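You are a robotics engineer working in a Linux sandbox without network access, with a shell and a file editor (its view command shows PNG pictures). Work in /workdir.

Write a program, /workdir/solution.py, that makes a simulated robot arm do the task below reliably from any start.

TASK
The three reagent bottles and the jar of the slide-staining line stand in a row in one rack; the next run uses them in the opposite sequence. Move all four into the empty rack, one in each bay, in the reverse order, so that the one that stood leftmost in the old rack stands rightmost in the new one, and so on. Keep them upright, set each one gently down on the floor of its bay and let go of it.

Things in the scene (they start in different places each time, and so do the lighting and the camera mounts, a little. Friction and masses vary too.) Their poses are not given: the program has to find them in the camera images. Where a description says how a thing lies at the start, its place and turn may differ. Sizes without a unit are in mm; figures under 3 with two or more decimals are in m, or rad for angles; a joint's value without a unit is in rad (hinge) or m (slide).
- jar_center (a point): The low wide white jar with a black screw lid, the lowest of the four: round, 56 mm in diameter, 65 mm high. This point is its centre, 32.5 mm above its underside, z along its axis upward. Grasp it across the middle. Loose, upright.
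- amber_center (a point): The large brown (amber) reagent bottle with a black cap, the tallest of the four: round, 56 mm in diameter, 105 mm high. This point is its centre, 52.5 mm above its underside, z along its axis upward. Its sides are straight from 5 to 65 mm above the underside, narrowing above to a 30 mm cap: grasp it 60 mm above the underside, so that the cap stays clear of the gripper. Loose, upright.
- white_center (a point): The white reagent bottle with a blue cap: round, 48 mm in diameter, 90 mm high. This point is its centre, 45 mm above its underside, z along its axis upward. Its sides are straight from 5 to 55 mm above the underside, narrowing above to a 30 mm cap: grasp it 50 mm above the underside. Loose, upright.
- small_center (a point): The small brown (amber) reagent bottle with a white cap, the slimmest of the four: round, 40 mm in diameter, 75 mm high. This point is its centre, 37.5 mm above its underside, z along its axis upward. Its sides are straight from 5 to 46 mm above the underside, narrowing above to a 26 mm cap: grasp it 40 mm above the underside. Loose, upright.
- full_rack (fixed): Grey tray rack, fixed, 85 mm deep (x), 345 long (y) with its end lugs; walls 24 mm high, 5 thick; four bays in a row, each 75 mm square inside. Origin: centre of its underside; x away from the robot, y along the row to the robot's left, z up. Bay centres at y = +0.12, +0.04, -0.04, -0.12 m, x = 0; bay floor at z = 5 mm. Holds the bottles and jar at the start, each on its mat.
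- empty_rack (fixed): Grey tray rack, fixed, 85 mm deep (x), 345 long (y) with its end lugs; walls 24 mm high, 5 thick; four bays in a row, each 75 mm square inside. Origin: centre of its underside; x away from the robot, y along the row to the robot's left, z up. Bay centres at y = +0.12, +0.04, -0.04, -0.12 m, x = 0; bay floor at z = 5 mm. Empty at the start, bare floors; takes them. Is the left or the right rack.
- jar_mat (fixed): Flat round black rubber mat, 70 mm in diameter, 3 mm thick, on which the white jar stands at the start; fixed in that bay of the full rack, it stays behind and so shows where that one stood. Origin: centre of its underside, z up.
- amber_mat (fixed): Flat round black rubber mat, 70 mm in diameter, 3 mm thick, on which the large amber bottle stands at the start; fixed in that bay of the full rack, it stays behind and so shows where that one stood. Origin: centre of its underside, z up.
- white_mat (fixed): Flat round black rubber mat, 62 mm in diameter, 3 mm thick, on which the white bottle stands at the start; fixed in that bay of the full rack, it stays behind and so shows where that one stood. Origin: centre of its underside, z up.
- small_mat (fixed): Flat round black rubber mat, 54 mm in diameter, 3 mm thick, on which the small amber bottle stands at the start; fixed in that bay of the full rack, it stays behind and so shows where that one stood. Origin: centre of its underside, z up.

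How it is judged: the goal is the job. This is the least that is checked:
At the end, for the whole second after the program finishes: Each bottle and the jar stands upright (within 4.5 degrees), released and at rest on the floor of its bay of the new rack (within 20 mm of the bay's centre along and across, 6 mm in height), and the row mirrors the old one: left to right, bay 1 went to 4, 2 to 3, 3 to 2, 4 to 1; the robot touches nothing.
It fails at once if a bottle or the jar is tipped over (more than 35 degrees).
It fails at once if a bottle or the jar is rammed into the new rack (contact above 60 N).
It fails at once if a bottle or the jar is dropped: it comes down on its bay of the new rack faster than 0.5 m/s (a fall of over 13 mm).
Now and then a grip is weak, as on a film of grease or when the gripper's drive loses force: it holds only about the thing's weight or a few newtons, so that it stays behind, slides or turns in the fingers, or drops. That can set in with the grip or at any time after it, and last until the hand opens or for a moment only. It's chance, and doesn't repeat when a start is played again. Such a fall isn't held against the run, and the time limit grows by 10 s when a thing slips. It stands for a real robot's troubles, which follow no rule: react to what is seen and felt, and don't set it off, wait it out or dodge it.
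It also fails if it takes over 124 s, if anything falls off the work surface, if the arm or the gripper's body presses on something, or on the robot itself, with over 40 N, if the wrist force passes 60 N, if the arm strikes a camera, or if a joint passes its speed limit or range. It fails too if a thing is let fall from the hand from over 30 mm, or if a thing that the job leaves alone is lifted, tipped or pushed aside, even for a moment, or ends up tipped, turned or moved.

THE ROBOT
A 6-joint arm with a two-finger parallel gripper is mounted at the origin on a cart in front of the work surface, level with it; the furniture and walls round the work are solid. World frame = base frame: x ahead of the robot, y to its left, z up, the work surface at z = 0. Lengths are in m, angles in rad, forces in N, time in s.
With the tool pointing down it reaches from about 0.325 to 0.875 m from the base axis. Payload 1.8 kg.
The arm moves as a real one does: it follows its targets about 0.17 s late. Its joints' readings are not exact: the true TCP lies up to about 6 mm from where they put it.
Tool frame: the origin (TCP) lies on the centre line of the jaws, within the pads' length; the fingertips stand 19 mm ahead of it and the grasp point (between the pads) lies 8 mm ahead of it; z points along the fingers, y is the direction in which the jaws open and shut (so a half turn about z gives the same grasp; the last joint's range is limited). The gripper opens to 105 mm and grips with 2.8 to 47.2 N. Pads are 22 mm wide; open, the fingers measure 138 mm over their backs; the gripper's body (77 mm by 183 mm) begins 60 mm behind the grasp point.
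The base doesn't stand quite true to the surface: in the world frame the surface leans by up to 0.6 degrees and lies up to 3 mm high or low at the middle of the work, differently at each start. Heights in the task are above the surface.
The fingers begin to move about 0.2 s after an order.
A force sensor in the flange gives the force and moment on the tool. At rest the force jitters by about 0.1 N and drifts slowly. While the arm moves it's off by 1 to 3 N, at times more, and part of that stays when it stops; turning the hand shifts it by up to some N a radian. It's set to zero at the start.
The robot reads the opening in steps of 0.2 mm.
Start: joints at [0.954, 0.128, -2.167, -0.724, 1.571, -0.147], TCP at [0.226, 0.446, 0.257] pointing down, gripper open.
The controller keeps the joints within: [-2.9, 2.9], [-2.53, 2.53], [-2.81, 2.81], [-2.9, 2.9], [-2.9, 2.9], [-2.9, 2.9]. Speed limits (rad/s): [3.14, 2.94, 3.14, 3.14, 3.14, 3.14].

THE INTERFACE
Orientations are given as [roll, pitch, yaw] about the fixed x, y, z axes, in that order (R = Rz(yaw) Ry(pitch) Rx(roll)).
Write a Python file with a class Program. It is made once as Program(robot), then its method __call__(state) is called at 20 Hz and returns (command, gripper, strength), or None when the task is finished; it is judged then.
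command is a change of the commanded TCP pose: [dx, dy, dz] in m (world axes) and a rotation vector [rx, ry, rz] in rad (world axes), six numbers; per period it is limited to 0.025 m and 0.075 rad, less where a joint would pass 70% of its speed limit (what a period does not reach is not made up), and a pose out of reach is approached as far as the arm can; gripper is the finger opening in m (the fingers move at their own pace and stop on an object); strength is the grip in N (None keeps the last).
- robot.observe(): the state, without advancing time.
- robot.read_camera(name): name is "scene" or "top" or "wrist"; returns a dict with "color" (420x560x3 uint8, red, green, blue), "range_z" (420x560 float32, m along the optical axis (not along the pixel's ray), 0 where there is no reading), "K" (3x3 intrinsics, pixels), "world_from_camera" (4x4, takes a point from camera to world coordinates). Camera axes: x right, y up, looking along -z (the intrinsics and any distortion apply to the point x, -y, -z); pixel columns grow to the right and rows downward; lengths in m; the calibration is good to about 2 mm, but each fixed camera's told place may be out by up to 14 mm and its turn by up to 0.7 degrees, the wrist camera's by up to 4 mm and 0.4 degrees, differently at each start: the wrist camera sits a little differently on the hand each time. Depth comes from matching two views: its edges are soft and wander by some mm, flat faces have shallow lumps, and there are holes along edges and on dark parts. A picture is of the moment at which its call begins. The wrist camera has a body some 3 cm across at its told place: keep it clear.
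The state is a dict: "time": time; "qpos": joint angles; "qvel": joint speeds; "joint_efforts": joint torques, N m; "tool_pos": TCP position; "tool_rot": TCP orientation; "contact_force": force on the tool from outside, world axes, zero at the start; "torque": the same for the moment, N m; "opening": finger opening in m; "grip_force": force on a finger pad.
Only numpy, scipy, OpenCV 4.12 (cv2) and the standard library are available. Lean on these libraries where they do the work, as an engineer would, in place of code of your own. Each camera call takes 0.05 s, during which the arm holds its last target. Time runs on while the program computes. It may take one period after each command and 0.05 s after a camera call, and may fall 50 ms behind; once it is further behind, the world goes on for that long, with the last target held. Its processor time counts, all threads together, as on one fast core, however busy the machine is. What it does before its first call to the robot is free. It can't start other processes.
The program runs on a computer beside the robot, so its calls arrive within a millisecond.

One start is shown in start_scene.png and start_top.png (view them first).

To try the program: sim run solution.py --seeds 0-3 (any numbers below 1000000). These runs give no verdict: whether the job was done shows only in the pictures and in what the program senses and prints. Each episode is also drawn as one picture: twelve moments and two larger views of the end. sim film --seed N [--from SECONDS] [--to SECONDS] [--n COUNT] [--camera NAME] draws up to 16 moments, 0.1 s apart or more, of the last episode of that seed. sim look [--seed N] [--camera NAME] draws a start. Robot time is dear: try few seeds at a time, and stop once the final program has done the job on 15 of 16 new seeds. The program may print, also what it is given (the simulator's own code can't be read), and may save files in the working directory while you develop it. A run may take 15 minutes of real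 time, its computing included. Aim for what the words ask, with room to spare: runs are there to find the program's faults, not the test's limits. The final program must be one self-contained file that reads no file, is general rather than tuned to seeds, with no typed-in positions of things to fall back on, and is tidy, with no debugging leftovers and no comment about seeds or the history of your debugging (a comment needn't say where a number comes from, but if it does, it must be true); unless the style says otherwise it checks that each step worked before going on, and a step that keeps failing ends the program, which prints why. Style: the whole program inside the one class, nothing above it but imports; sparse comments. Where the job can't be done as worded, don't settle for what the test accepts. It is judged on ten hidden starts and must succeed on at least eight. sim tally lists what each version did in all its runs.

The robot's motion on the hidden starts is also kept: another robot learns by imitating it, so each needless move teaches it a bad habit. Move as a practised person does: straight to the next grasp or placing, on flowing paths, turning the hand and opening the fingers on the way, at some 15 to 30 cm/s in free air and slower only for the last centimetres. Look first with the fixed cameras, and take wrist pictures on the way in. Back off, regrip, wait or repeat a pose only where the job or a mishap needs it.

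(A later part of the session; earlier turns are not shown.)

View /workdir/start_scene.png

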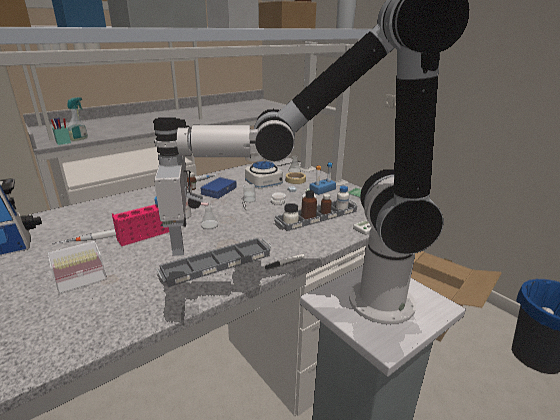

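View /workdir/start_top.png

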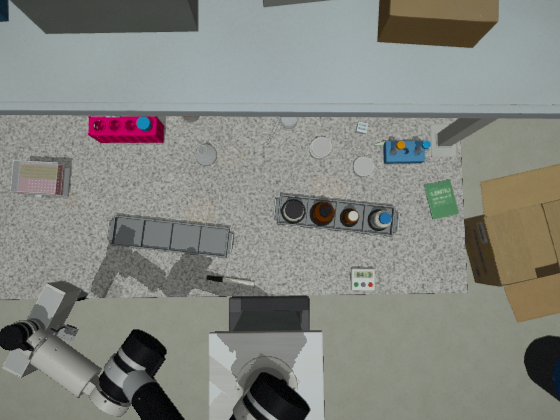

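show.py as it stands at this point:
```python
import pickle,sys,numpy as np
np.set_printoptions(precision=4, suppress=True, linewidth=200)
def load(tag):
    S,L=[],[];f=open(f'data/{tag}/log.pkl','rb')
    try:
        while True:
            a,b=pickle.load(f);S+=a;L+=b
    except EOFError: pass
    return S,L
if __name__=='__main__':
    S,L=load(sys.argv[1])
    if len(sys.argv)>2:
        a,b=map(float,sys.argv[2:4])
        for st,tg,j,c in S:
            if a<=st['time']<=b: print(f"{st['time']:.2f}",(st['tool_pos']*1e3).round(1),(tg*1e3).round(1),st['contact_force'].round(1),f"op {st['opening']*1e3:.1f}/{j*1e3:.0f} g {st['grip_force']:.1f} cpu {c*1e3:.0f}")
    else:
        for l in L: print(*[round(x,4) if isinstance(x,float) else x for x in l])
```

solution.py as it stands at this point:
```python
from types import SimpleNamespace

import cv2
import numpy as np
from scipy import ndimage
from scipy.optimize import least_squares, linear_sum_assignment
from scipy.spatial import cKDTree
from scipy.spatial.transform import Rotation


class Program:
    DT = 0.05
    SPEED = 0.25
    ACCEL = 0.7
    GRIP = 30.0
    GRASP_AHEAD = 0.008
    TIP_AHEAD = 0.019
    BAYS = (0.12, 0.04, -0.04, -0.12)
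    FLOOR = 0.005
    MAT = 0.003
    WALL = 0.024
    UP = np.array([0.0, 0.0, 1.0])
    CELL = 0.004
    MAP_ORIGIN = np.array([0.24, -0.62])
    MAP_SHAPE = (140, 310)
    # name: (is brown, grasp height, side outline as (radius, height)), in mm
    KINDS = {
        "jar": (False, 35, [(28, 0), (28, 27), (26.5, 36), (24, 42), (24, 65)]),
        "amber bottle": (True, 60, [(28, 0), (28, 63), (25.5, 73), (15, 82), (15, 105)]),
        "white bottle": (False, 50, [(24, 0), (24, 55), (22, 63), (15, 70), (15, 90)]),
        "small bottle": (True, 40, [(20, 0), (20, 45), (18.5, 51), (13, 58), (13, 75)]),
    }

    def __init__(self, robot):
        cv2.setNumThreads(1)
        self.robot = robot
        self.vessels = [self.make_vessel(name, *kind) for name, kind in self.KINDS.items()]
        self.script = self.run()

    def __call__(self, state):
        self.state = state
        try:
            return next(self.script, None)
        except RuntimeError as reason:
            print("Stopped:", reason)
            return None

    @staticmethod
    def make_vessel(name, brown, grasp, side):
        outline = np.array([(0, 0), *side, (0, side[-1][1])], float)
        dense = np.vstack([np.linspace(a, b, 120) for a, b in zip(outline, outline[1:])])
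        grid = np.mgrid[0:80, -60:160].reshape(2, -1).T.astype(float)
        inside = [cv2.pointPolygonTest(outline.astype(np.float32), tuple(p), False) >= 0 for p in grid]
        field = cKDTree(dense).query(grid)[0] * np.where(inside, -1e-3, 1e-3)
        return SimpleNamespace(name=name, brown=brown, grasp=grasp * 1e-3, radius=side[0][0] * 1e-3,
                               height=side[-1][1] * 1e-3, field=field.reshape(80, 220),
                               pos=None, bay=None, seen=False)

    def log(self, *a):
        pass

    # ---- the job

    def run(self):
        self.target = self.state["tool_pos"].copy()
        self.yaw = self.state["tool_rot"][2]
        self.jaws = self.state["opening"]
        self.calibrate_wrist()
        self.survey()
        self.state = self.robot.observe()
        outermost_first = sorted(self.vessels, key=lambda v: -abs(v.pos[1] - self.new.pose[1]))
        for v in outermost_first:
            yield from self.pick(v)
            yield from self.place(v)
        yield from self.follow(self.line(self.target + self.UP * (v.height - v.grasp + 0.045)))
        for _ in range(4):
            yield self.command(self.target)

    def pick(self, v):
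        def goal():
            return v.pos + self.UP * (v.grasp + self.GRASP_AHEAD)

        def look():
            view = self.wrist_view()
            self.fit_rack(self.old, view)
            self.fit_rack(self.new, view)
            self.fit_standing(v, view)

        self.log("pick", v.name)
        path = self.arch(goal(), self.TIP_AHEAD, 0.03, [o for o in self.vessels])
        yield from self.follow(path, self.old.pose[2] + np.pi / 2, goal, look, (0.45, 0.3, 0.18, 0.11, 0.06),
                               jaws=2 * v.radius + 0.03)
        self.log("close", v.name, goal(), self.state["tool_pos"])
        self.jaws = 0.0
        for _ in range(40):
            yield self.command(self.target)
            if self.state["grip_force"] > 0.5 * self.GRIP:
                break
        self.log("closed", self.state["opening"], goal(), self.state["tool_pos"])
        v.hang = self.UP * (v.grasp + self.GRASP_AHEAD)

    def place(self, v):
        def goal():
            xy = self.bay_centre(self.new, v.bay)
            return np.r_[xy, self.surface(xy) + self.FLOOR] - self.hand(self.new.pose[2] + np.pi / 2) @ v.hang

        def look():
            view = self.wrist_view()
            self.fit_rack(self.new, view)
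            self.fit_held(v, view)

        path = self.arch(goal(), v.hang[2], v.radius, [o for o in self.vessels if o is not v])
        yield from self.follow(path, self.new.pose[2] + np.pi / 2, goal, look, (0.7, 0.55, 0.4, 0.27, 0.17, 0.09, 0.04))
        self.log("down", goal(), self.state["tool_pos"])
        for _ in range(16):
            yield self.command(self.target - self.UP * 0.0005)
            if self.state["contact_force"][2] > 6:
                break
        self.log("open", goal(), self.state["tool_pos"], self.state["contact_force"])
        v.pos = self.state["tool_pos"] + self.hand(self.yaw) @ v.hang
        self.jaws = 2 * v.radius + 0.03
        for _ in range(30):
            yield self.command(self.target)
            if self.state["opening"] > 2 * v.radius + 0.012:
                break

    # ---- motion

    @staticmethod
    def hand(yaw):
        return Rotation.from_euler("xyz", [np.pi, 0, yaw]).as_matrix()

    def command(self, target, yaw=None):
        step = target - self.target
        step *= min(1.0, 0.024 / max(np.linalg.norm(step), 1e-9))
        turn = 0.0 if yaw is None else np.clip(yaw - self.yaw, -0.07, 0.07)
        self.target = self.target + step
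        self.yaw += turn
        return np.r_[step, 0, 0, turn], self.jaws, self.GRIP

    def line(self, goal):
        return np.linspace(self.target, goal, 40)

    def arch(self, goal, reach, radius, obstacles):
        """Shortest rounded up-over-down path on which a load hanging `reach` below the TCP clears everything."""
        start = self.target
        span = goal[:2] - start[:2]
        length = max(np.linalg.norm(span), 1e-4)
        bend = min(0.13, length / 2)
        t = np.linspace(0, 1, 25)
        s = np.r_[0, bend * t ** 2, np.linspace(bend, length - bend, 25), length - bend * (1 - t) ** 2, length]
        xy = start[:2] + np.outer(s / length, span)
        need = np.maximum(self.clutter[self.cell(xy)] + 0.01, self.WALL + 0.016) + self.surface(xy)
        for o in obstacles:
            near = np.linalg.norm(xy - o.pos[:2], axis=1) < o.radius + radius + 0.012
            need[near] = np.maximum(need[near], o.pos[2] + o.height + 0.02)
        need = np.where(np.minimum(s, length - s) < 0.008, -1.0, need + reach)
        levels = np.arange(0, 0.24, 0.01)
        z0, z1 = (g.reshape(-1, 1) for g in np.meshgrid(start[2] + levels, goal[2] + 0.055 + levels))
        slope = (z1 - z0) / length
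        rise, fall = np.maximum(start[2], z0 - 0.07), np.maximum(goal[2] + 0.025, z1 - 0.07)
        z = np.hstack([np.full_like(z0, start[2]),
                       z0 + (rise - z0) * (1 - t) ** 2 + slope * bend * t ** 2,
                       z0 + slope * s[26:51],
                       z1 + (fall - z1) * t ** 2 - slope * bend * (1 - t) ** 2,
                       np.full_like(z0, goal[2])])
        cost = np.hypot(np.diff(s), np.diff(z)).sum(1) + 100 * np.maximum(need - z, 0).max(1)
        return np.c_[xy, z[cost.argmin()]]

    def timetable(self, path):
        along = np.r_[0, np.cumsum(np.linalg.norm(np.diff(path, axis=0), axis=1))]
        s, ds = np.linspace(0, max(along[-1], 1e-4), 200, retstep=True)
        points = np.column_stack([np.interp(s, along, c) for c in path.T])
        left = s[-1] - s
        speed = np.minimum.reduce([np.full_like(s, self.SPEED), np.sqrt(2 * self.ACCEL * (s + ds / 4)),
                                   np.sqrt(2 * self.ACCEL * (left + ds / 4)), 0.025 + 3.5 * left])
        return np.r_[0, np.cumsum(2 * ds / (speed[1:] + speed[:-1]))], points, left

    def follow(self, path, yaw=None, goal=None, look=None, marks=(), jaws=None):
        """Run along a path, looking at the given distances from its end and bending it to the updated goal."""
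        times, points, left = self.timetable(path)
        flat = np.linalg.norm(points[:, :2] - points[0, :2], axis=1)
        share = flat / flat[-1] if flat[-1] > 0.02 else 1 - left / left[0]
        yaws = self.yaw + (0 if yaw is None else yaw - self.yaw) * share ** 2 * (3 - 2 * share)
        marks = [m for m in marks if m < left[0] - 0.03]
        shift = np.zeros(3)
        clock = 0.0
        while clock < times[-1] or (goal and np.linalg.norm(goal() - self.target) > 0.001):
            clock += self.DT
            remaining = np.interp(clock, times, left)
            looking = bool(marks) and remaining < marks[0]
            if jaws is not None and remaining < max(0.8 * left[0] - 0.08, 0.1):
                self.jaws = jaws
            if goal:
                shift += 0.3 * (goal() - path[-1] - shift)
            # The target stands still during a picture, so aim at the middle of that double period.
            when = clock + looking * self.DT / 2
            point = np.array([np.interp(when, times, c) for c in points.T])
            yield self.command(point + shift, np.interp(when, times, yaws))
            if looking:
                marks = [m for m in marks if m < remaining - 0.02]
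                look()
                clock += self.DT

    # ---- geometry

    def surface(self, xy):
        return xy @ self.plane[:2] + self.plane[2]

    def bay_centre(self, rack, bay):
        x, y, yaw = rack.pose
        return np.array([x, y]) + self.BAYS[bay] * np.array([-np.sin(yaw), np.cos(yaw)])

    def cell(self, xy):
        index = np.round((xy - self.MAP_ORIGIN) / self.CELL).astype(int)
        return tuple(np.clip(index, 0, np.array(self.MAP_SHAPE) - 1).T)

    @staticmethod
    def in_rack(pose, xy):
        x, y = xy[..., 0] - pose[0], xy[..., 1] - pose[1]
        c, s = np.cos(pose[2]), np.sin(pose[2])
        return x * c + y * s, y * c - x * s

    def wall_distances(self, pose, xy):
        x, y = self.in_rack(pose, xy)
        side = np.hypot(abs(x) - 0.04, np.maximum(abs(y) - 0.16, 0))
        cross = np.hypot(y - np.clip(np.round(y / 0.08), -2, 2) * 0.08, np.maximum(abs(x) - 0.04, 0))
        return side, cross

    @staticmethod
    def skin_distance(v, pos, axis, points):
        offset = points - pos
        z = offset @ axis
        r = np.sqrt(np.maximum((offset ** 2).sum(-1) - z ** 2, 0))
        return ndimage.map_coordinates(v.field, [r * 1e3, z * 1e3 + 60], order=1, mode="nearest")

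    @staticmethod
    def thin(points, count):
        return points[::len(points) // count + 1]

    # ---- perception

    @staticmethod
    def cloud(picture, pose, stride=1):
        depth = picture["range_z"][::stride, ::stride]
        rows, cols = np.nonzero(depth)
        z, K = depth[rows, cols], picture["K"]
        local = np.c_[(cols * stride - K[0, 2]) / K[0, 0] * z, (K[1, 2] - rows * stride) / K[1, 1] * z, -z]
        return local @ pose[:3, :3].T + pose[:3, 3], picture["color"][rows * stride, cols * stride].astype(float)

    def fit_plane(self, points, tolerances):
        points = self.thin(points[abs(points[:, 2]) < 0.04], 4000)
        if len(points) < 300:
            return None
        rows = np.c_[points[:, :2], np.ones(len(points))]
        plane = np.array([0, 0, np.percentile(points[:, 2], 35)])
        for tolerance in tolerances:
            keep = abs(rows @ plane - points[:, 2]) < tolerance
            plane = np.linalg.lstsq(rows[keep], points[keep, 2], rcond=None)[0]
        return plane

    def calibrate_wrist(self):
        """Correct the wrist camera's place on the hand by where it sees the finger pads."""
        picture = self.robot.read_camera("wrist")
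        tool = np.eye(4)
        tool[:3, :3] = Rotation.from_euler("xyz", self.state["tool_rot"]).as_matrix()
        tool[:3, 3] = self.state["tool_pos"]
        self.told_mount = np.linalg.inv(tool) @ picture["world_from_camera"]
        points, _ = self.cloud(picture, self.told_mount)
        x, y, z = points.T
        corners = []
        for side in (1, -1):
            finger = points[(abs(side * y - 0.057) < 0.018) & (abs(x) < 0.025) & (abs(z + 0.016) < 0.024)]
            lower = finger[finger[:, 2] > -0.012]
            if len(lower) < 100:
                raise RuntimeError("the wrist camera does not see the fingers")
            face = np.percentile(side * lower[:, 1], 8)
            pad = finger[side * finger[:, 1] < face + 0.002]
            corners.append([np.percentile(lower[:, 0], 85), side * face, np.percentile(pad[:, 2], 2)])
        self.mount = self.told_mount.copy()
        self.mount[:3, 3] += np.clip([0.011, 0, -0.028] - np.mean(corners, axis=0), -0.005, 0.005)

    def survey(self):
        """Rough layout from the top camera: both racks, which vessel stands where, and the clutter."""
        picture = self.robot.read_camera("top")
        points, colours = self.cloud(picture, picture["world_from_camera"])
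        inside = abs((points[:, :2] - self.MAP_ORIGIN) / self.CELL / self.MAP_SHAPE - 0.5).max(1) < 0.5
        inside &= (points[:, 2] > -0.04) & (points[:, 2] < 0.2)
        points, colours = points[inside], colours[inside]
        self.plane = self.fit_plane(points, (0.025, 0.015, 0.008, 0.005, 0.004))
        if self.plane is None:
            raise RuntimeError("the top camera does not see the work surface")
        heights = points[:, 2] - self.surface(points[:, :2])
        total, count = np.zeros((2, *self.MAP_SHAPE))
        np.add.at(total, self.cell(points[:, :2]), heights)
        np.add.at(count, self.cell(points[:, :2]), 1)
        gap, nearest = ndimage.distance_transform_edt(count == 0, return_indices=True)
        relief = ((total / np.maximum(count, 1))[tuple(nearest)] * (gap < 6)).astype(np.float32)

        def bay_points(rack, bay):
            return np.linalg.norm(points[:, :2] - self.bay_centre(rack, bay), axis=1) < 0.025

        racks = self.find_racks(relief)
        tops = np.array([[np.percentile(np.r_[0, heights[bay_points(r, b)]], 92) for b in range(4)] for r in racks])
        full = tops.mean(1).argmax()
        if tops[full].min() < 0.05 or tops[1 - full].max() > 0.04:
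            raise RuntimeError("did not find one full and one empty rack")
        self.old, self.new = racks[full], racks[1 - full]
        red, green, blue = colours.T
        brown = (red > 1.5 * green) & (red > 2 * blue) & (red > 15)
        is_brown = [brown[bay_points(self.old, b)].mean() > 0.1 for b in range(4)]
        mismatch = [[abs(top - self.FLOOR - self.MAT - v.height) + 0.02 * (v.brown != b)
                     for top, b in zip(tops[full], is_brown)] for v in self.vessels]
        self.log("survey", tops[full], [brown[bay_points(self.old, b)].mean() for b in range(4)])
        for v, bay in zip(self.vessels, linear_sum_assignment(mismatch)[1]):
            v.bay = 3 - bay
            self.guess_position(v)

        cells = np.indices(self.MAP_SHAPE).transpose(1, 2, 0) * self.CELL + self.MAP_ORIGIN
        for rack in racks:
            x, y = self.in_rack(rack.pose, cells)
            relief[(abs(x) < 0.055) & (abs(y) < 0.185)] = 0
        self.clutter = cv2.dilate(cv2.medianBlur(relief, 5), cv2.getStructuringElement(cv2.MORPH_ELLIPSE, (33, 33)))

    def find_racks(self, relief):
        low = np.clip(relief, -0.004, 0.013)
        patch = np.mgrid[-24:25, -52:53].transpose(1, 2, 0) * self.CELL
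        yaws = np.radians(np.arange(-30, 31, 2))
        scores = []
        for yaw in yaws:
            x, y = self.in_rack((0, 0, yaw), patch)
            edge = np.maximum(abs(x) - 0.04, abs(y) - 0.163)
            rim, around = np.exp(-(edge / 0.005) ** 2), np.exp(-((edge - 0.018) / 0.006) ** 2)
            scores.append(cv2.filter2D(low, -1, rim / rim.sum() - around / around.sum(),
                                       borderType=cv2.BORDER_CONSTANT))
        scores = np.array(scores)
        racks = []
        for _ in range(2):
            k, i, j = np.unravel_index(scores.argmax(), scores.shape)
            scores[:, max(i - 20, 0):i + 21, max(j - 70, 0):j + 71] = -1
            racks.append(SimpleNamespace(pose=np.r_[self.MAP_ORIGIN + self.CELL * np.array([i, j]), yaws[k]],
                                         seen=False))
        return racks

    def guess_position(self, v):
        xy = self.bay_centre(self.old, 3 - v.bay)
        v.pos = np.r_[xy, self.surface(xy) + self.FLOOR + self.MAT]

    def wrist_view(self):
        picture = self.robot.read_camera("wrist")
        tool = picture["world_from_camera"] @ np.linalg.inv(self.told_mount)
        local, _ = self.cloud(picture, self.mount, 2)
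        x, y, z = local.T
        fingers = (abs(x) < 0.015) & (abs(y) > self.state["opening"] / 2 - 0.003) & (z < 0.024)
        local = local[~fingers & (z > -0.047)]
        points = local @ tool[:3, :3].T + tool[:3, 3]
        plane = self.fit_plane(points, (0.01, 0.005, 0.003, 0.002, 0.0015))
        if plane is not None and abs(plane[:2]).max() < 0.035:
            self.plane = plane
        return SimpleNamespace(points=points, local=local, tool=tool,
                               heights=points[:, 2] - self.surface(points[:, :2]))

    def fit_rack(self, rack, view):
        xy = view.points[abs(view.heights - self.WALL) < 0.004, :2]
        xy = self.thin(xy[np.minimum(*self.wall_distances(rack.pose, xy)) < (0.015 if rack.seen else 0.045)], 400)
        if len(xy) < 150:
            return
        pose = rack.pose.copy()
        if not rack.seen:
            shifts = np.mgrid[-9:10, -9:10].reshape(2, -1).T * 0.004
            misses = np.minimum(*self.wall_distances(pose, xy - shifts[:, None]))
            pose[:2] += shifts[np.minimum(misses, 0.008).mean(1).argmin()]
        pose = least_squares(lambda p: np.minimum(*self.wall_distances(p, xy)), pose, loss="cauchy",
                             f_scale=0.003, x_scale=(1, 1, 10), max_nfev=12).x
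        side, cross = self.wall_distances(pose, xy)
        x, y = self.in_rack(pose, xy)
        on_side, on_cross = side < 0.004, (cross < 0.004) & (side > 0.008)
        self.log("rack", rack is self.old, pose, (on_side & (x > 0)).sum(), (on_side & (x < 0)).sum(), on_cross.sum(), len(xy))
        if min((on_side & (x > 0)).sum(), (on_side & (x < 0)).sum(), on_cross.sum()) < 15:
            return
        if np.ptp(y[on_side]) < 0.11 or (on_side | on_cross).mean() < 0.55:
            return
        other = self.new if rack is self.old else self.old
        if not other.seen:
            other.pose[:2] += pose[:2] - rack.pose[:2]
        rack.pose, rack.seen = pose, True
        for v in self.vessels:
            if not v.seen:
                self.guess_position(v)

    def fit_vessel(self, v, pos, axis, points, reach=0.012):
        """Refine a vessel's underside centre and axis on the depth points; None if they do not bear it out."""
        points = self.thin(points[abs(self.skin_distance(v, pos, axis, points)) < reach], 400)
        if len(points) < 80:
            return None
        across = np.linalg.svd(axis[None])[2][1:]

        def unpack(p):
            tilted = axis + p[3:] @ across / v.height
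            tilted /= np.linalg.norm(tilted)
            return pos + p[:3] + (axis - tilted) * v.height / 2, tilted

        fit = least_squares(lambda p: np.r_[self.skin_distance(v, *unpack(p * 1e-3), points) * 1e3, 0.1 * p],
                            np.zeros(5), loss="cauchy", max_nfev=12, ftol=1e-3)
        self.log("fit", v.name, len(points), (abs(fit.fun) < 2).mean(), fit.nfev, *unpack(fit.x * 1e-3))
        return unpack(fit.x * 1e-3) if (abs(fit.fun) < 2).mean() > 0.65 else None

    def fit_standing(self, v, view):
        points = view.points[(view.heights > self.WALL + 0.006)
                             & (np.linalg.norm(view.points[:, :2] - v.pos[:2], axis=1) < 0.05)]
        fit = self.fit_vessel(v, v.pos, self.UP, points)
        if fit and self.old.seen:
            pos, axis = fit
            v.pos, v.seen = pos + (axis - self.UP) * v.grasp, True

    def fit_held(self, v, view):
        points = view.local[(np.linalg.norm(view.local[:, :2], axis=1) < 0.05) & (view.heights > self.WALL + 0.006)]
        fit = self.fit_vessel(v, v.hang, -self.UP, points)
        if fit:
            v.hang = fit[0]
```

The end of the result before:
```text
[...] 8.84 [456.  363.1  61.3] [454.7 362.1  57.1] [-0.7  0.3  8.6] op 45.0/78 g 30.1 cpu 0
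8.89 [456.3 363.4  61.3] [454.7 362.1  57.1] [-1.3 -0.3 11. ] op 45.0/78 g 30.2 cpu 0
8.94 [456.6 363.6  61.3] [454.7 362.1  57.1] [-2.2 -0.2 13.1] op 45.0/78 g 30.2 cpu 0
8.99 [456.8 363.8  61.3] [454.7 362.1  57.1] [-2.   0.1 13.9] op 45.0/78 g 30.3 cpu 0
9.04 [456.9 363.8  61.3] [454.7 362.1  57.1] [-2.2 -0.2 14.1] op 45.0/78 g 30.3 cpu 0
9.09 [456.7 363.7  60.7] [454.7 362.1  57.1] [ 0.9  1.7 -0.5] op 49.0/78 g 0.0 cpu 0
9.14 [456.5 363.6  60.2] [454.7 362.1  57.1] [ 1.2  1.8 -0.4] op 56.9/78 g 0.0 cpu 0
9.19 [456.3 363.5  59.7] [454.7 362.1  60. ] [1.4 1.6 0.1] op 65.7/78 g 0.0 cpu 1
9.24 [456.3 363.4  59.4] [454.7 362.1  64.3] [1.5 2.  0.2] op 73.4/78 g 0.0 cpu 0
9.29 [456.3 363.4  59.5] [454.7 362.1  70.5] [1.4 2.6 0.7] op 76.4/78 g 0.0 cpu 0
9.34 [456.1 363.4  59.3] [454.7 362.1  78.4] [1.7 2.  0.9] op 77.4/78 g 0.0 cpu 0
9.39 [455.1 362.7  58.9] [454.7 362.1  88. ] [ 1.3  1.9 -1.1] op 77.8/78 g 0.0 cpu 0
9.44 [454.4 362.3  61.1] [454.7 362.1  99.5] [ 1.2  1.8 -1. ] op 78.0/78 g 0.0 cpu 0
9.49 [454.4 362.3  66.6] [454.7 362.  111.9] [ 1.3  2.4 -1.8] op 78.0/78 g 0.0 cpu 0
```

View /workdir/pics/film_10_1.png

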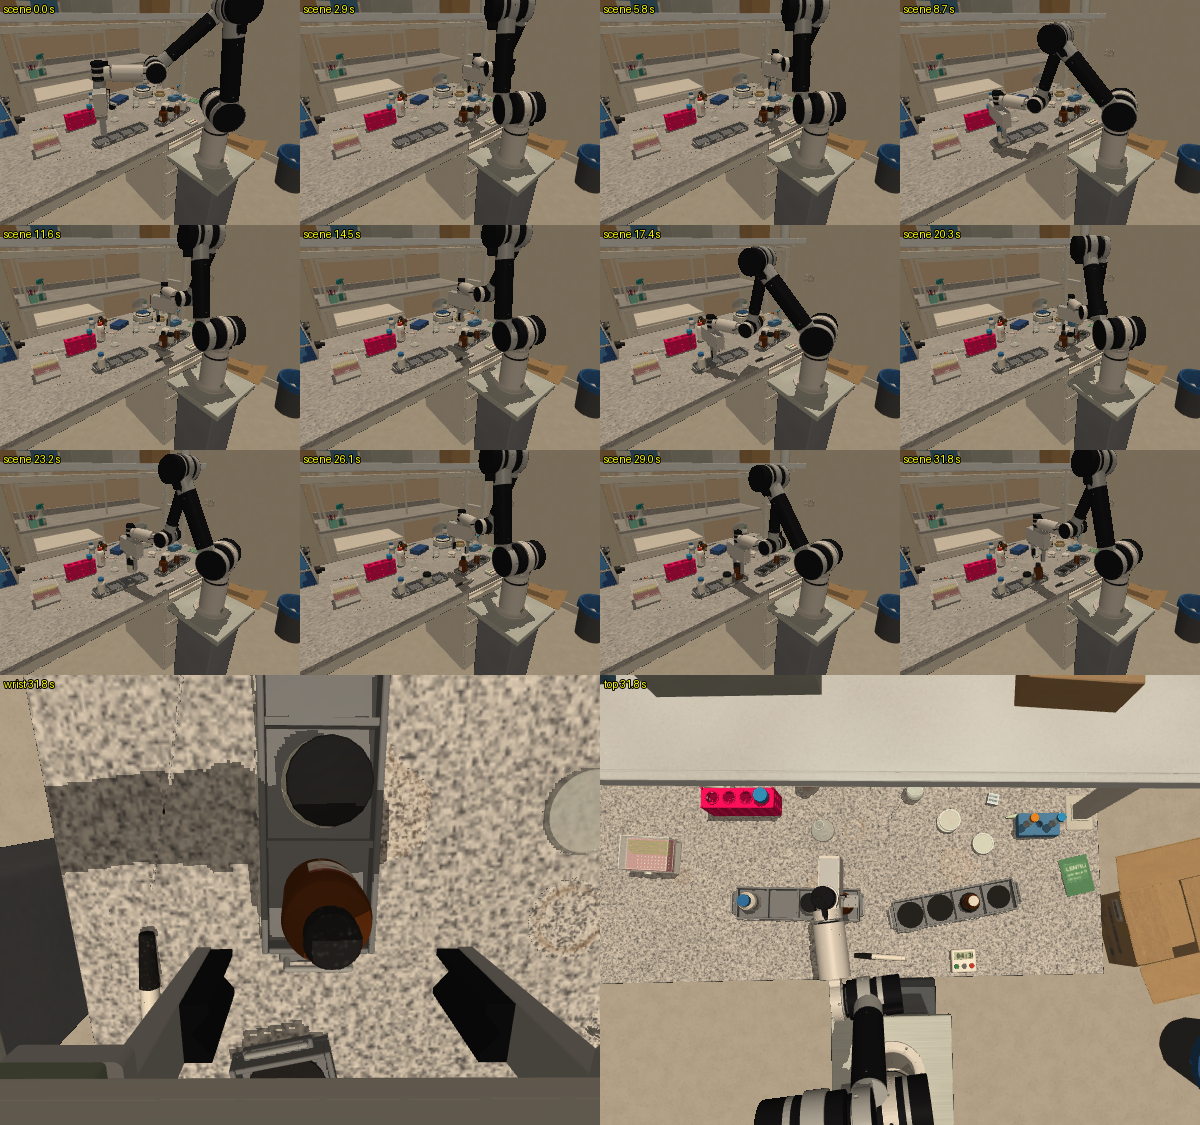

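```bash
cd /workdir; python3 show.py 91075 12.3 14.2; python3 show.py 91075 19.7 21.6; python3 show.py 91075 28.0 32 | awk 'NR%2'
```

```text
12.34 [ 449.4 -206.5   90.6] [ 447.8 -213.1   66.1] [ 2.7  2.3 -0.6] op 69.9/70 g 0.0 cpu 0
12.39 [ 449.3 -206.8   83.5] [ 447.8 -213.    63. ] [ 2.7  2.4 -0.3] op 69.9/70 g 0.0 cpu 0
12.44 [ 449.3 -206.9   77.6] [ 447.8 -213.    60.4] [2.3 2.5 0.3] op 69.9/70 g 0.0 cpu 0
12.49 [ 449.2 -206.9   72.8] [ 447.8 -213.    58.1] [1.7 3.1 0.6] op 69.9/70 g 0.0 cpu 0
12.54 [ 449.1 -207.    68.9] [ 447.8 -213.    56.3] [1.7 3.2 0.1] op 69.9/70 g 0.0 cpu 0
12.59 [ 449.1 -207.4   65.8] [ 447.8 -213.    54.8] [2.4 4.  0.3] op 69.9/70 g 0.0 cpu 0
12.64 [ 448.8 -208.1   63. ] [ 447.8 -213.    53.7] [1.9 3.1 0.5] op 69.9/70 g 0.0 cpu 0
12.69 [ 448.8 -209.    60.6] [ 447.8 -213.    53.7] [1.6 3.3 0.8] op 69.9/0 g 0.0 cpu 0
12.74 [ 448.8 -210.    58.7] [ 447.8 -213.    53.7] [1.7 2.5 0.8] op 69.9/0 g 0.0 cpu 0
12.79 [ 448.6 -210.8   57.1] [ 447.8 -213.    53.7] [1.7 3.  0.2] op 69.9/0 g 0.0 cpu 0
12.84 [ 448.4 -211.3   55.8] [ 447.8 -213.    53.7] [ 2.4  3.2 -0.1] op 69.9/0 g 0.0 cpu 0
12.89 [ 448.2 -211.6   55.2] [ 447.8 -213.    53.7] [ 2.3  2.9 -0.1] op 69.9/0 g 0.0 cpu 0
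12.94 [ 448.2 -212.    55. ] [ 447.8 -213.    53.7] [2.3 3.1 0.2] op 65.9/0 g 0.0 cpu 0
12.99 [ 448.2 -212.3   55.1] [ 447.8 -213.    53.7] [2.4 2.9 0.3] op 58.3/0 g 0.0 cpu 0
13.04 [ 448.3 -212.5   55.2] [ 447.8 -213.    53.7] [2.  3.  0.4] op 49.2/0 g 0.0 cpu 0
13.09 [ 448.3 -212.7   55.3] [ 447.8 -213.    53.7] [-0.   2.   1.3] op 40.0/0 g 0.7 cpu 0
13.14 [ 448.3 -212.7   55.3] [ 447.8 -213.    56.4] [2.1 3.1 0.2] op 39.0/0 g 30.0 cpu 0
13.19 [ 448.3 -212.7   55.3] [ 447.8 -213.    60.6] [ 2.1  3.1 -0.5] op 39.0/0 g 30.0 cpu 0
13.24 [ 448.3 -212.7   55.3] [ 447.8 -213.    66.7] [ 2.1  2.9 -0. ] op 39.0/0 g 30.0 cpu 0
13.29 [ 448.3 -212.7   55.3] [ 447.8 -213.    74.6] [ 1.1  3.2 -0.3] op 38.4/0 g 22.7 cpu 0
13.34 [ 448.  -212.6   56. ] [ 447.8 -213.    84.1] [ 2.9  3.4 -0.7] op 38.8/0 g 4.3 cpu 0
13.39 [ 447.4 -212.2   58.2] [ 447.8 -213.    95.5] [ 2.   3.6 -1.7] op 38.8/0 g 2.7 cpu 0
13.44 [ 447.4 -212.2   63.5] [ 447.8 -213.   108. ] [ 1.5  2.5 -1.6] op 38.6/0 g 2.6 cpu 0
13.49 [ 447.7 -212.5   71.2] [ 447.8 -213.   120.5] [ 1.3  2.6 -0.6] op 37.8/0 g 2.6 cpu 0
13.54 [ 447.9 -212.6   80.6] [ 447.8 -213.   133. ] [2.  3.  2.8] op 26.5/0 g 3.9 cpu 0
13.59 [ 447.5 -212.3   91. ] [ 447.8 -212.   145.4] [ 1.9  1.9 -0.9] op 26.3/0 g 2.5 cpu 0
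13.64 [ 447.5 -212.3  102.7] [ 447.8 -208.2  157.3] [ 2.2  3.  -1.1] op 17.5/0 g 0.0 cpu 0
13.69 [ 447.9 -212.5  115.3] [ 447.8 -201.5  167.7] [ 2.5  2.5 -1. ] op 6.0/0 g 0.0 cpu 0
13.74 [ 448.  -212.7  128.2] [ 447.9 -186.9  179.3] [3.  2.2 0.6] op 2.2/0 g 0.0 cpu 0
13.79 [ 447.7 -212.4  140.8] [ 447.3 -166.8  189.7] [ 2.4  1.6 -0.1] op 0.8/0 g 0.0 cpu 16
13.89 [ 447.2 -204.1  164. ] [ 446.8 -152.7  194.8] [1.8 1.5 0. ] op 0.4/0 g 0.0 cpu 0
13.94 [ 448.  -197.5  173.7] [ 446.6 -139.   198.1] [1.5 2.  0.1] op 0.4/0 g 0.0 cpu 0
13.99 [ 449.6 -188.3  182.4] [ 446.4 -125.6  200.1] [2.7 1.8 0.1] op 0.4/0 g 0.0 cpu 0
14.04 [ 451.  -176.8  190.4] [ 446.3 -112.5  200.9] [2.6 1.4 1.5] op 0.4/0 g 0.0 cpu 0
14.09 [ 451.4 -163.8  196.4] [446.2 -99.6 201.1] [2.3 2.7 1.1] op 0.4/0 g 0.0 cpu 0
14.14 [ 451.5 -150.2  200.7] [446.2 -86.8 200.6] [1.9 2.8 1. ] op 0.4/0 g 0.0 cpu 0
14.19 [ 451.5 -136.7  203.5] [446.2 -74.1 199.6] [3.1 2.  2.4] op 0.4/0 g 0.0 cpu 0
19.74 [439.3 -59.7 185.8] [ 434.8 -115.5  164.7] [1.7 2.5 1.1] op 86.0/86 g 0.0 cpu 0
19.79 [437.7 -71.2 183.4] [ 434.6 -127.8  150.6] [2.8 2.3 0.3] op 86.0/86 g 0.0 cpu 0
19.84 [437.2 -83.2 180.2] [ 434.5 -133.4  132.9] [2.  2.6 0.3] op 86.0/86 g 0.0 cpu 15
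19.94 [ 437.9 -106.3  168.8] [ 434.5 -133.9  120.4] [1.9 2.  0.3] op 86.0/86 g 0.0 cpu 0
19.99 [ 438.3 -114.8  161.1] [ 434.6 -133.8  102.5] [1.  2.2 0.1] op 86.0/86 g 0.0 cpu 0
20.04 [ 440.5 -121.9  153.3] [ 434.6 -133.8   88.5] [0.7 2.9 1. ] op 86.0/86 g 0.0 cpu 16
20.14 [ 443.2 -129.6  130.5] [ 434.6 -133.8   81. ] [1.9 2.5 0.9] op 86.0/86 g 0.0 cpu 0
20.19 [ 442.  -130.2  117.5] [ 434.6 -133.8   74.7] [1.2 3.6 0.1] op 86.0/86 g 0.0 cpu 0
20.24 [ 441.6 -130.6  106.6] [ 434.6 -133.7   69.4] [ 2.   3.4 -0. ] op 86.0/86 g 0.0 cpu 0
20.29 [ 441.4 -130.8   96.9] [ 434.6 -133.7   65. ] [ 2.1  3.4 -0.5] op 86.0/86 g 0.0 cpu 1
20.34 [ 441.1 -130.7   88.3] [ 434.6 -133.7   61.2] [ 2.1  3.  -0.1] op 86.0/86 g 0.0 cpu 0
20.39 [ 440.9 -130.7   81.1] [ 434.6 -133.7   58.1] [2.3 2.5 0.3] op 86.0/86 g 0.0 cpu 0
20.44 [ 440.8 -130.6   75.2] [ 434.6 -133.7   55.5] [ 2.8  3.4 -0.6] op 86.0/86 g 0.0 cpu 0
20.49 [ 440.6 -130.6   70.3] [ 434.6 -133.7   53.3] [ 2.1  3.  -0.2] op 86.0/86 g 0.0 cpu 0
20.54 [ 440.4 -130.5   66.3] [ 434.6 -133.7   51.4] [2.3 3.2 0.7] op 86.0/86 g 0.0 cpu 0
20.59 [ 440.3 -130.4   63. ] [ 434.6 -133.7   49.9] [1.9 2.3 0.3] op 86.0/86 g 0.0 cpu 0
20.64 [ 440.1 -130.7   60.2] [ 434.6 -133.7   48.8] [1.7 3.2 0.2] op 86.0/86 g 0.0 cpu 0
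20.69 [ 439.7 -131.4   57.8] [ 434.6 -133.7   48.8] [1.7 2.6 0.5] op 86.0/0 g 0.0 cpu 0
20.74 [ 438.8 -131.9   55.4] [ 434.6 -133.7   48.8] [1.8 2.8 0.2] op 86.0/0 g 0.0 cpu 0
20.79 [ 437.7 -132.1   53.3] [ 434.6 -133.7   48.8] [1.9 3.3 0.6] op 86.0/0 g 0.0 cpu 0
20.84 [ 436.8 -132.4   51.8] [ 434.6 -133.7   48.8] [2.  2.8 0.1] op 86.0/0 g 0.0 cpu 0
20.89 [ 436.3 -132.7   50.9] [ 434.6 -133.7   48.8] [ 1.7  2.6 -0.3] op 86.0/0 g 0.0 cpu 0
20.94 [ 436.  -133.    50.6] [ 434.6 -133.7   48.8] [ 2.   3.  -0.3] op 81.8/0 g 0.0 cpu 0
20.99 [ 435.8 -133.2   50.6] [ 434.6 -133.7   48.8] [ 2.3  3.  -0.2] op 74.2/0 g 0.0 cpu 0
21.04 [ 435.7 -133.4   50.7] [ 434.6 -133.7   48.8] [1.7 2.9 0.4] op 65.3/0 g 0.0 cpu 0
21.09 [ 435.6 -133.4   50.7] [ 434.6 -133.7   48.8] [0.9 3.3 0.6] op 56.1/0 g 0.5 cpu 0
21.14 [ 435.6 -133.5   50.7] [ 434.6 -133.7   51.3] [2.3 3.9 1.1] op 54.7/0 g 30.0 cpu 0
21.19 [ 435.6 -133.5   50.6] [ 434.6 -133.7   55.4] [1.3 4.8 3.7] op 54.7/0 g 30.0 cpu 0
21.24 [ 435.6 -133.5   50.6] [ 434.6 -133.7   61.3] [1.7 4.5 3.6] op 54.7/0 g 30.0 cpu 0
21.29 [ 435.5 -133.5   50.7] [ 434.6 -133.7   68.9] [ 3.3  2.6 -1.1] op 54.7/0 g 30.0 cpu 0
21.34 [ 434.3 -132.9   50.9] [ 434.6 -133.7   78.3] [ 1.9  2.8 -2.3] op 54.7/0 g 30.0 cpu 0
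21.39 [ 432.9 -132.2   52.7] [ 434.6 -133.7   89.4] [ 1.5  2.9 -2.9] op 54.7/0 g 30.0 cpu 0
21.44 [ 432.6 -132.    57.5] [ 434.6 -133.7  101.9] [ 1.8  2.5 -2.7] op 54.7/0 g 30.0 cpu 0
21.49 [ 432.7 -132.1   64.7] [ 434.6 -133.7  114.4] [ 1.7  2.8 -3.1] op 54.7/0 g 30.0 cpu 0
21.54 [ 433.  -132.2   73.7] [ 434.6 -133.7  126.9] [ 2.   2.9 -2.5] op 54.7/0 g 30.0 cpu 0
21.59 [ 432.8 -132.2   84.1] [ 434.6 -133.7  139.4] [ 1.9  2.5 -2.1] op 54.7/0 g 30.0 cpu 0
28.09 [434.4  55.9 130.1] [444.  109.  116.7] [ 2.6  3.1 -0.2] op 54.7/0 g 30.0 cpu 0
28.19 [438.   78.4 126.2] [446.1 121.9 101.9] [ 1.5  2.2 -0.3] op 54.7/0 g 30.0 cpu 0
28.34 [441.4 106.4 111.5] [445.9 122.4  88.8] [ 2.8  2.6 -1. ] op 54.7/0 g 30.0 cpu 0
28.44 [441.8 114.3 100. ] [445.8 122.3  81.8] [ 1.9  2.1 -1.3] op 54.7/0 g 30.0 cpu 0
28.54 [441.6 116.5  89.5] [445.7 122.3  76.8] [ 1.9  0.9 -1. ] op 54.7/0 g 30.0 cpu 0
28.64 [441.6 117.2  81.8] [445.7 122.3  73.3] [ 1.5  0.7 -1.4] op 54.7/0 g 30.0 cpu 0
28.74 [443.4 118.7  77.4] [445.7 122.3  71.6] [ 1.4  2.  -0.9] op 54.7/0 g 30.0 cpu 0
28.84 [444.6 120.3  74.5] [445.7 122.3  70.6] [ 1.6  1.8 -1. ] op 54.7/0 g 30.0 cpu 0
28.94 [445.2 121.4  72.7] [445.7 122.3  69.6] [0.2 2.4 3.2] op 54.7/0 g 30.0 cpu 0
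29.04 [446.3 122.2  72.6] [445.7 122.3  69.1] [-0.1  1.2  6.3] op 54.7/86 g 30.0 cpu 0
29.14 [447.1 122.5  72.5] [445.7 122.3  69.1] [-1.9  1.  12.2] op 54.7/86 g 30.0 cpu 0
29.24 [447.5 122.7  72.4] [445.7 122.3  69.1] [-2.7  1.2 14.8] op 54.7/86 g 30.1 cpu 0
29.34 [447.1 122.6  71.7] [445.7 122.3  69.1] [1.3 1.6 0. ] op 66.5/86 g 0.0 cpu 0
29.44 [446.9 122.6  71.1] [445.7 122.3  73.9] [1.5 1.8 0.1] op 82.2/86 g 0.0 cpu 0
29.54 [446.7 122.6  70.9] [445.7 122.3  85.6] [2.4 1.8 1. ] op 85.6/86 g 0.0 cpu 0
29.64 [444.2 122.3  71.2] [445.7 122.3 104.4] [ 1.9  1.8 -1.2] op 86.0/86 g 0.0 cpu 0
29.74 [443.5 122.3  81.4] [445.7 122.3 122.6] [ 1.5  2.2 -0.7] op 86.0/86 g 0.0 cpu 0
29.84 [444.2 122.3  98.9] [445.7 122.3 135.5] [ 2.1  1.5 -0.1] op 86.0/86 g 0.0 cpu 0
29.94 [445.8 122.5 118.3] [445.7 122.3 144.6] [1.9 2.2 0.4] op 86.0/86 g 0.0 cpu 0
30.04 [446.4 122.6 133. ] [445.7 122.3 151. ] [2.1 2.  0.6] op 86.0/86 g 0.0 cpu 0
30.14 [446.2 122.5 142.7] [445.7 122.3 155.5] [1.6 1.9 0. ] op 86.0/86 g 0.0 cpu 0
30.24 [445.9 122.5 149.2] [445.7 122.3 158.7] [ 1.7  2.5 -0. ] op 86.0/86 g 0.0 cpu 0
30.34 [445.7 122.5 154. ] [445.7 122.3 159.1] [ 1.7  2.  -0.2] op 86.0/86 g 0.0 cpu 0
30.44 [445.9 122.5 157.7] [445.7 122.3 159.1] [2.3 2.  0.4] op 86.0/86 g 0.0 cpu 0
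30.54 [446.  122.5 159.2] [445.7 122.3 159.1] [1.9 1.9 0.1] op 86.0/86 g 0.0 cpu 0
```

```bash
cd /workdir; cat > lag.py <<'E'
from show import *
from scipy.optimize import least_squares
from scipy.spatial.transform import Rotation as R
S,L=load('91075');S=S[1:]
t=np.array([s[0]['time'] for s in S]);P=np.array([s[0]['tool_pos'] for s in S]);Q=np.array([s[0]['qpos'] for s in S]);V=np.array([s[0]['qvel'] for s in S]);T=np.array([s[1] for s in S]);cpu=np.array([s[3] for s in S])
def fk(g,q):
    a,b,c,d,h,e=g
    r=a*np.sin(q[:,1])+b*np.sin(q[:,1]-q[:,2])+c*np.sin(q[:,1]-q[:,2]+q[:,3])+e
    z=h+a*np.cos(q[:,1])+b*np.cos(q[:,1]-q[:,2])+c*np.cos(q[:,1]-q[:,2]+q[:,3])
    return np.c_[r*np.cos(q[:,0])-d*np.sin(q[:,0]),r*np.sin(q[:,0])+d*np.cos(q[:,0]),z]
r=least_squares(lambda g:(fk(g,Q)-P).ravel(),[.4,.3,.2,.07,.1,0]);print(r.x,np.abs(r.fun).max())
print(Q.min(0),Q.max(0))
# command issued at next state's time - 0.05
k=np.round((t-t[0])/.05).astype(int);issue=np.r_[k[1:]-1,k[-1]]
U=T[np.clip(np.searchsorted(issue,np.arange(k[-1]+1),'right')-1,0,None)]
m=k>12
for n in (8,):
    A=np.stack([U[k[m]-j,1] for j in range(1,n+1)],1);c=np.linalg.lstsq(A,P[m,1],rcond=None)[0];print(c,np.std(A@c-P[m,1]))
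from scipy.signal import lfilter
for d in (2,3):
  for a in (.3,.35,.4,.45,.5,.6,.7,.8):
    M=lfilter([a],[1,a-1],U-U[0],axis=0)+U[0];e=P[m]-M[k[m]-d];print(d,a,(e.std(0)*1e3).round(2))
E
python3 lag.py
```

```text
[0.3929 0.3225 0.2025 0.0731 0.0817 0.0014] 0.0038814869410384034
[-0.6955 -0.1738 -2.6224 -1.6481  1.5705 -2.4407] [ 0.9543  0.7668 -2.0555 -0.7237  1.5709 -0.1467]
[-0.0887  0.1222  0.2914  0.2634  0.1424  0.0829  0.099   0.0852] 0.0020987132714901835
2 0.3 [2.46 3.74 3.47]
2 0.35 [2.68 6.99 4.25]
2 0.4 [2.9 9.7 5.4]
2 0.45 [ 3.09 11.85  6.48]
2 0.5 [ 3.26 13.59  7.41]
2 0.6 [ 3.54 16.22  8.88]
2 0.7 [ 3.74 18.09  9.95]
2 0.8 [ 3.9  19.5  10.77]
3 0.3 [2.41 5.44 4.63]
3 0.35 [2.38 2.45 3.01]
3 0.4 [2.44 2.63 2.38]
3 0.45 [2.53 4.35 2.62]
3 0.5 [2.63 5.98 3.23]
3 0.6 [2.82 8.56 4.49]
3 0.7 [ 2.97 10.45  5.52]
3 0.8 [ 3.1  11.89  6.34]
```

```bash
cd /workdir; python3 - <<'E'
s=open('solution.py').read()
a=s.index("    def run(self):");b=s.index("    # ---- motion")
s=s[:a]+'''    def run(self):
        self.target = self.state["tool_pos"].copy()
        self.expected = [self.target] * 3
        self.clock = self.state["time"]
        self.yaw = self.state["tool_rot"][2]
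        self.jaws = self.state["opening"]
        self.calibrate_wrist()
        self.survey()
        outermost_first = sorted(self.vessels, key=lambda v: -abs(v.pos[1] - self.new.pose[1]))
        for v in outermost_first:
            for _ in range(4):
                yield from self.pick(v)
                if (yield from self.place(v)):
                    break
        yield from self.follow(self.line(self.target + self.UP * (v.height - v.grasp + 0.045)))

    def pick(self, v):
        def goal():
            return v.pos + self.UP * (v.grasp + self.GRASP_AHEAD)

        def look():
            view = self.wrist_view()
            self.fit_rack(self.old, view)
            self.fit_rack(self.new, view)
            self.fit_standing(v, view)

        self.log("pick", v.name)
        if np.linalg.norm((goal() - self.target)[:2]) < 0.012:
            path = self.line(goal())
        else:
            path = self.arch(goal(), self.TIP_AHEAD, 0.03, [o for o in self.vessels])
        yield from self.follow(path, self.old.pose[2] + np.pi / 2, goal, look, (0.45, 0.3, 0.18, 0.11, 0.06),
                               jaws=2 * v.radius + 0.03)
        self.log("close", v.name, goal(), self.state["tool_pos"])
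        self.jaws = 0.0
        for _ in range(20):
            yield self.command(self.target)
            if self.state["grip_force"] > 0.5 * self.GRIP:
                break
        self.log("closed", self.state["opening"], goal(), self.state["tool_pos"])
        v.hang = self.UP * (self.state["tool_pos"][2] - v.pos[2])
        v.width = self.state["opening"]

    def place(self, v):
        def goal():
            xy = self.bay_centre(self.new, v.bay)
            return np.r_[xy, self.surface(xy) + self.FLOOR] - self.hand(self.new.pose[2] + np.pi / 2) @ v.hang

        def look():
            view = self.wrist_view()
            self.fit_rack(self.new, view)
            self.fit_held(v, view)

        def slipping():
            st = self.state
            home = np.linalg.norm((self.target - v.pos)[:2]) < 0.012
            bad = st["grip_force"] < 0.5 * self.GRIP or st["opening"] < v.width - 0.0015
            if bad:
                self.log("SLIP", v.name, st["grip_force"], st["opening"], st["tool_pos"])
            return (home and bad) or st["opening"] < 0.015

        path = self.arch(goal(), v.hang[2], v.radius, [o for o in self.vessels if o is not v])
        if not (yield from self.follow(path, self.new.pose[2] + np.pi / 2, goal, look,
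                                       (0.7, 0.55, 0.4, 0.27, 0.17, 0.09, 0.04), abort=slipping)):
            if np.linalg.norm((self.target - v.pos)[:2]) > 0.012:
                for _ in range(3):
                    for _ in range(10):
                        yield self.command(self.target)
                    self.robot.read_camera("wrist")
                self.robot.read_camera("top")
                self.robot.read_camera("scene")
                raise RuntimeError("dropped")
            print("slip at lift", v.name, self.state["time"])
            yield from self.follow(self.line(v.pos + v.hang))
            yield from self.release(v)
            return False
        self.log("down", goal(), self.state["tool_pos"])
        base = self.state["contact_force"][2]
        for _ in range(30):
            yield self.command(self.target - self.UP * 0.0006)
            if self.state["contact_force"][2] > base + 4:
                break
        self.log("open", goal(), self.state["tool_pos"], self.state["contact_force"])
        v.pos = self.state["tool_pos"] + self.hand(self.yaw) @ v.hang
        yield from self.release(v)
        print(v.name, (v.pos[:2] - self.bay_centre(self.new, v.bay)).round(4), round(self.state["time"], 1))
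        return True

    def release(self, v):
        self.jaws = 2 * v.radius + 0.03
        for _ in range(30):
            yield self.command(self.target)
            if self.state["opening"] > 2 * v.radius + 0.008:
                break
        self.fit_standing(v, self.wrist_view())

'''+s[b:]
s=s.replace('''        self.state = state
        try:
''','''        self.state = state
        if self.target is not None:
            self.track()
        try:
''').replace('''        self.script = self.run()
''','''        self.target = None
        self.script = self.run()
''')
s=s.replace('''    def line(self, goal):''','''    def track(self):
        """Advance a model of the arm's lag, so that friction's sideways drift can be told from mere lateness."""
        periods = round((self.state["time"] - self.clock) / self.DT)
        self.clock = self.state["time"]
        for _ in range(periods):
            self.expected = self.expected[1:] + [self.expected[-1] + 0.37 * (self.target - self.expected[-1])]

    def line(self, goal):''')
s=s.replace("marks=(), jaws=None):","marks=(), jaws=None, abort=None):")
s=s.replace("        shift = np.zeros(3)\n","        shift, trim = np.zeros((2, 3))\n")
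s=s.replace('''            clock += self.DT
            remaining''','''            if abort and abort():
                return False
            clock += self.DT
            remaining''')
s=s.replace('''            # The target stands''','''            drift = np.clip(self.state["tool_pos"] - self.expected[0], -0.008, 0.008) * (1, 1, 0)
            trim += 0.5 * (-drift * np.interp(remaining, (0.002, 0.008, 0.1, 0.16), (0, 0.8, 0.8, 0)) - trim)
            # The target stands''')
s=s.replace("point + shift,","point + shift + trim,")
s=s.replace('''                look()
                clock += self.DT
''','''                look()
                clock += self.DT
        return True
''')
open('solution.py','w').write(s)
E
./mk.sh; sim run dev.py --seeds 2-7
```

```text
seed 2: ran (30.99 s, 0.09 s of it while the program computed)
  peaks (forces smoothed over 0.04 s; joint_speed as a share of its limit): {'wrist_N': 16.17, 'joint_speed': 0.36}
  printed:
    tag 91395
    white bottle [ 0.002 -0.001] 7.3
    jar [ 0.0018 -0.001 ] 15.8
    small bottle [ 0.0014 -0.001 ] 23.1
    amber bottle [-0.0003  0.0002] 28.7
seed 3: ran (33.85 s, 0.1 s of it while the program computed)
  peaks (forces smoothed over 0.04 s; joint_speed as a share of its limit): {'wrist_N': 22.28, 'joint_speed': 0.34}
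  printed:
    tag 51875
    white bottle [0.0023 0.0014] 9.4
    slip at lift amber bottle 13.7
    slip at lift amber bottle 15.3
    amber bottle [0.002  0.0005] 20.4
    small bottle [0.0027 0.0009] 26.7
    jar [0.0009 0.0004] 31.6
seed 4: stopped at 20.27 s: the force at the wrist passed 60 N (20.27 s, 0.09 s of it while the program computed)
  peaks (forces smoothed over 0.04 s; joint_speed as a share of its limit): {'wrist_N': 62.8, 'joint_speed': 0.28}
  printed:
    tag 62563
    small bottle [ 0.0026 -0.001 ] 7.9
    white bottle [ 0.0029 -0.0004] 16.1
    slip at lift amber bottle 19.8917
seed 5: ran (30.5 s, 0.1 s of it while the program computed)
  peaks (forces smoothed over 0.04 s; joint_speed as a share of its limit): {'wrist_N': 18.7, 'joint_speed': 0.35}
  printed:
    tag 42147
    jar [-0.0013  0.001 ] 9.1
    amber bottle [0.0015 0.0004] 16.7
    small bottle [ 0.0031 -0.0001] 23.2
    white bottle [0.0024 0.0002] 28.2
seed 6: ran (30.48 s, 0.08 s of it while the program computed)
  peaks (forces smoothed over 0.04 s; joint_speed as a share of its limit): {'wrist_N': 20.77, 'joint_speed': 0.31}
  printed:
    tag 74499
    jar [ 0.0022 -0.0012] 7.5
    amber bottle [ 0.0036 -0.0016] 15.7
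    small bottle [ 0.0021 -0.0001] 23.0
    white bottle [0.0009 0.001 ] 28.2
seed 7: ran (31.71 s, 0.11 s of it while the program computed)
  peaks (forces smoothed over 0.04 s; joint_speed as a share of its limit): {'wrist_N': 12.33, 'joint_speed': 0.4}
  printed:
    tag 64195
    white bottle [0.0025 0.0004] 9.3
    jar [0.0015 0.0005] 17.3
    small bottle [0.0021 0.0002] 24.1
    amber bottle [ 0.0022 -0.0001] 29.4
seed 2 drawn, picture: /workdir/pics/film_16_2.png
seed 3 drawn, picture: /workdir/pics/film_16_3.png
seed 4 drawn, picture: /workdir/pics/film_16_4.png
seed 5 drawn, picture: /workdir/pics/film_16_5.png
seed 6 drawn, picture: /workdir/pics/film_16_6.png
seed 7 drawn, picture: /workdir/pics/film_16_7.png
6 run
```

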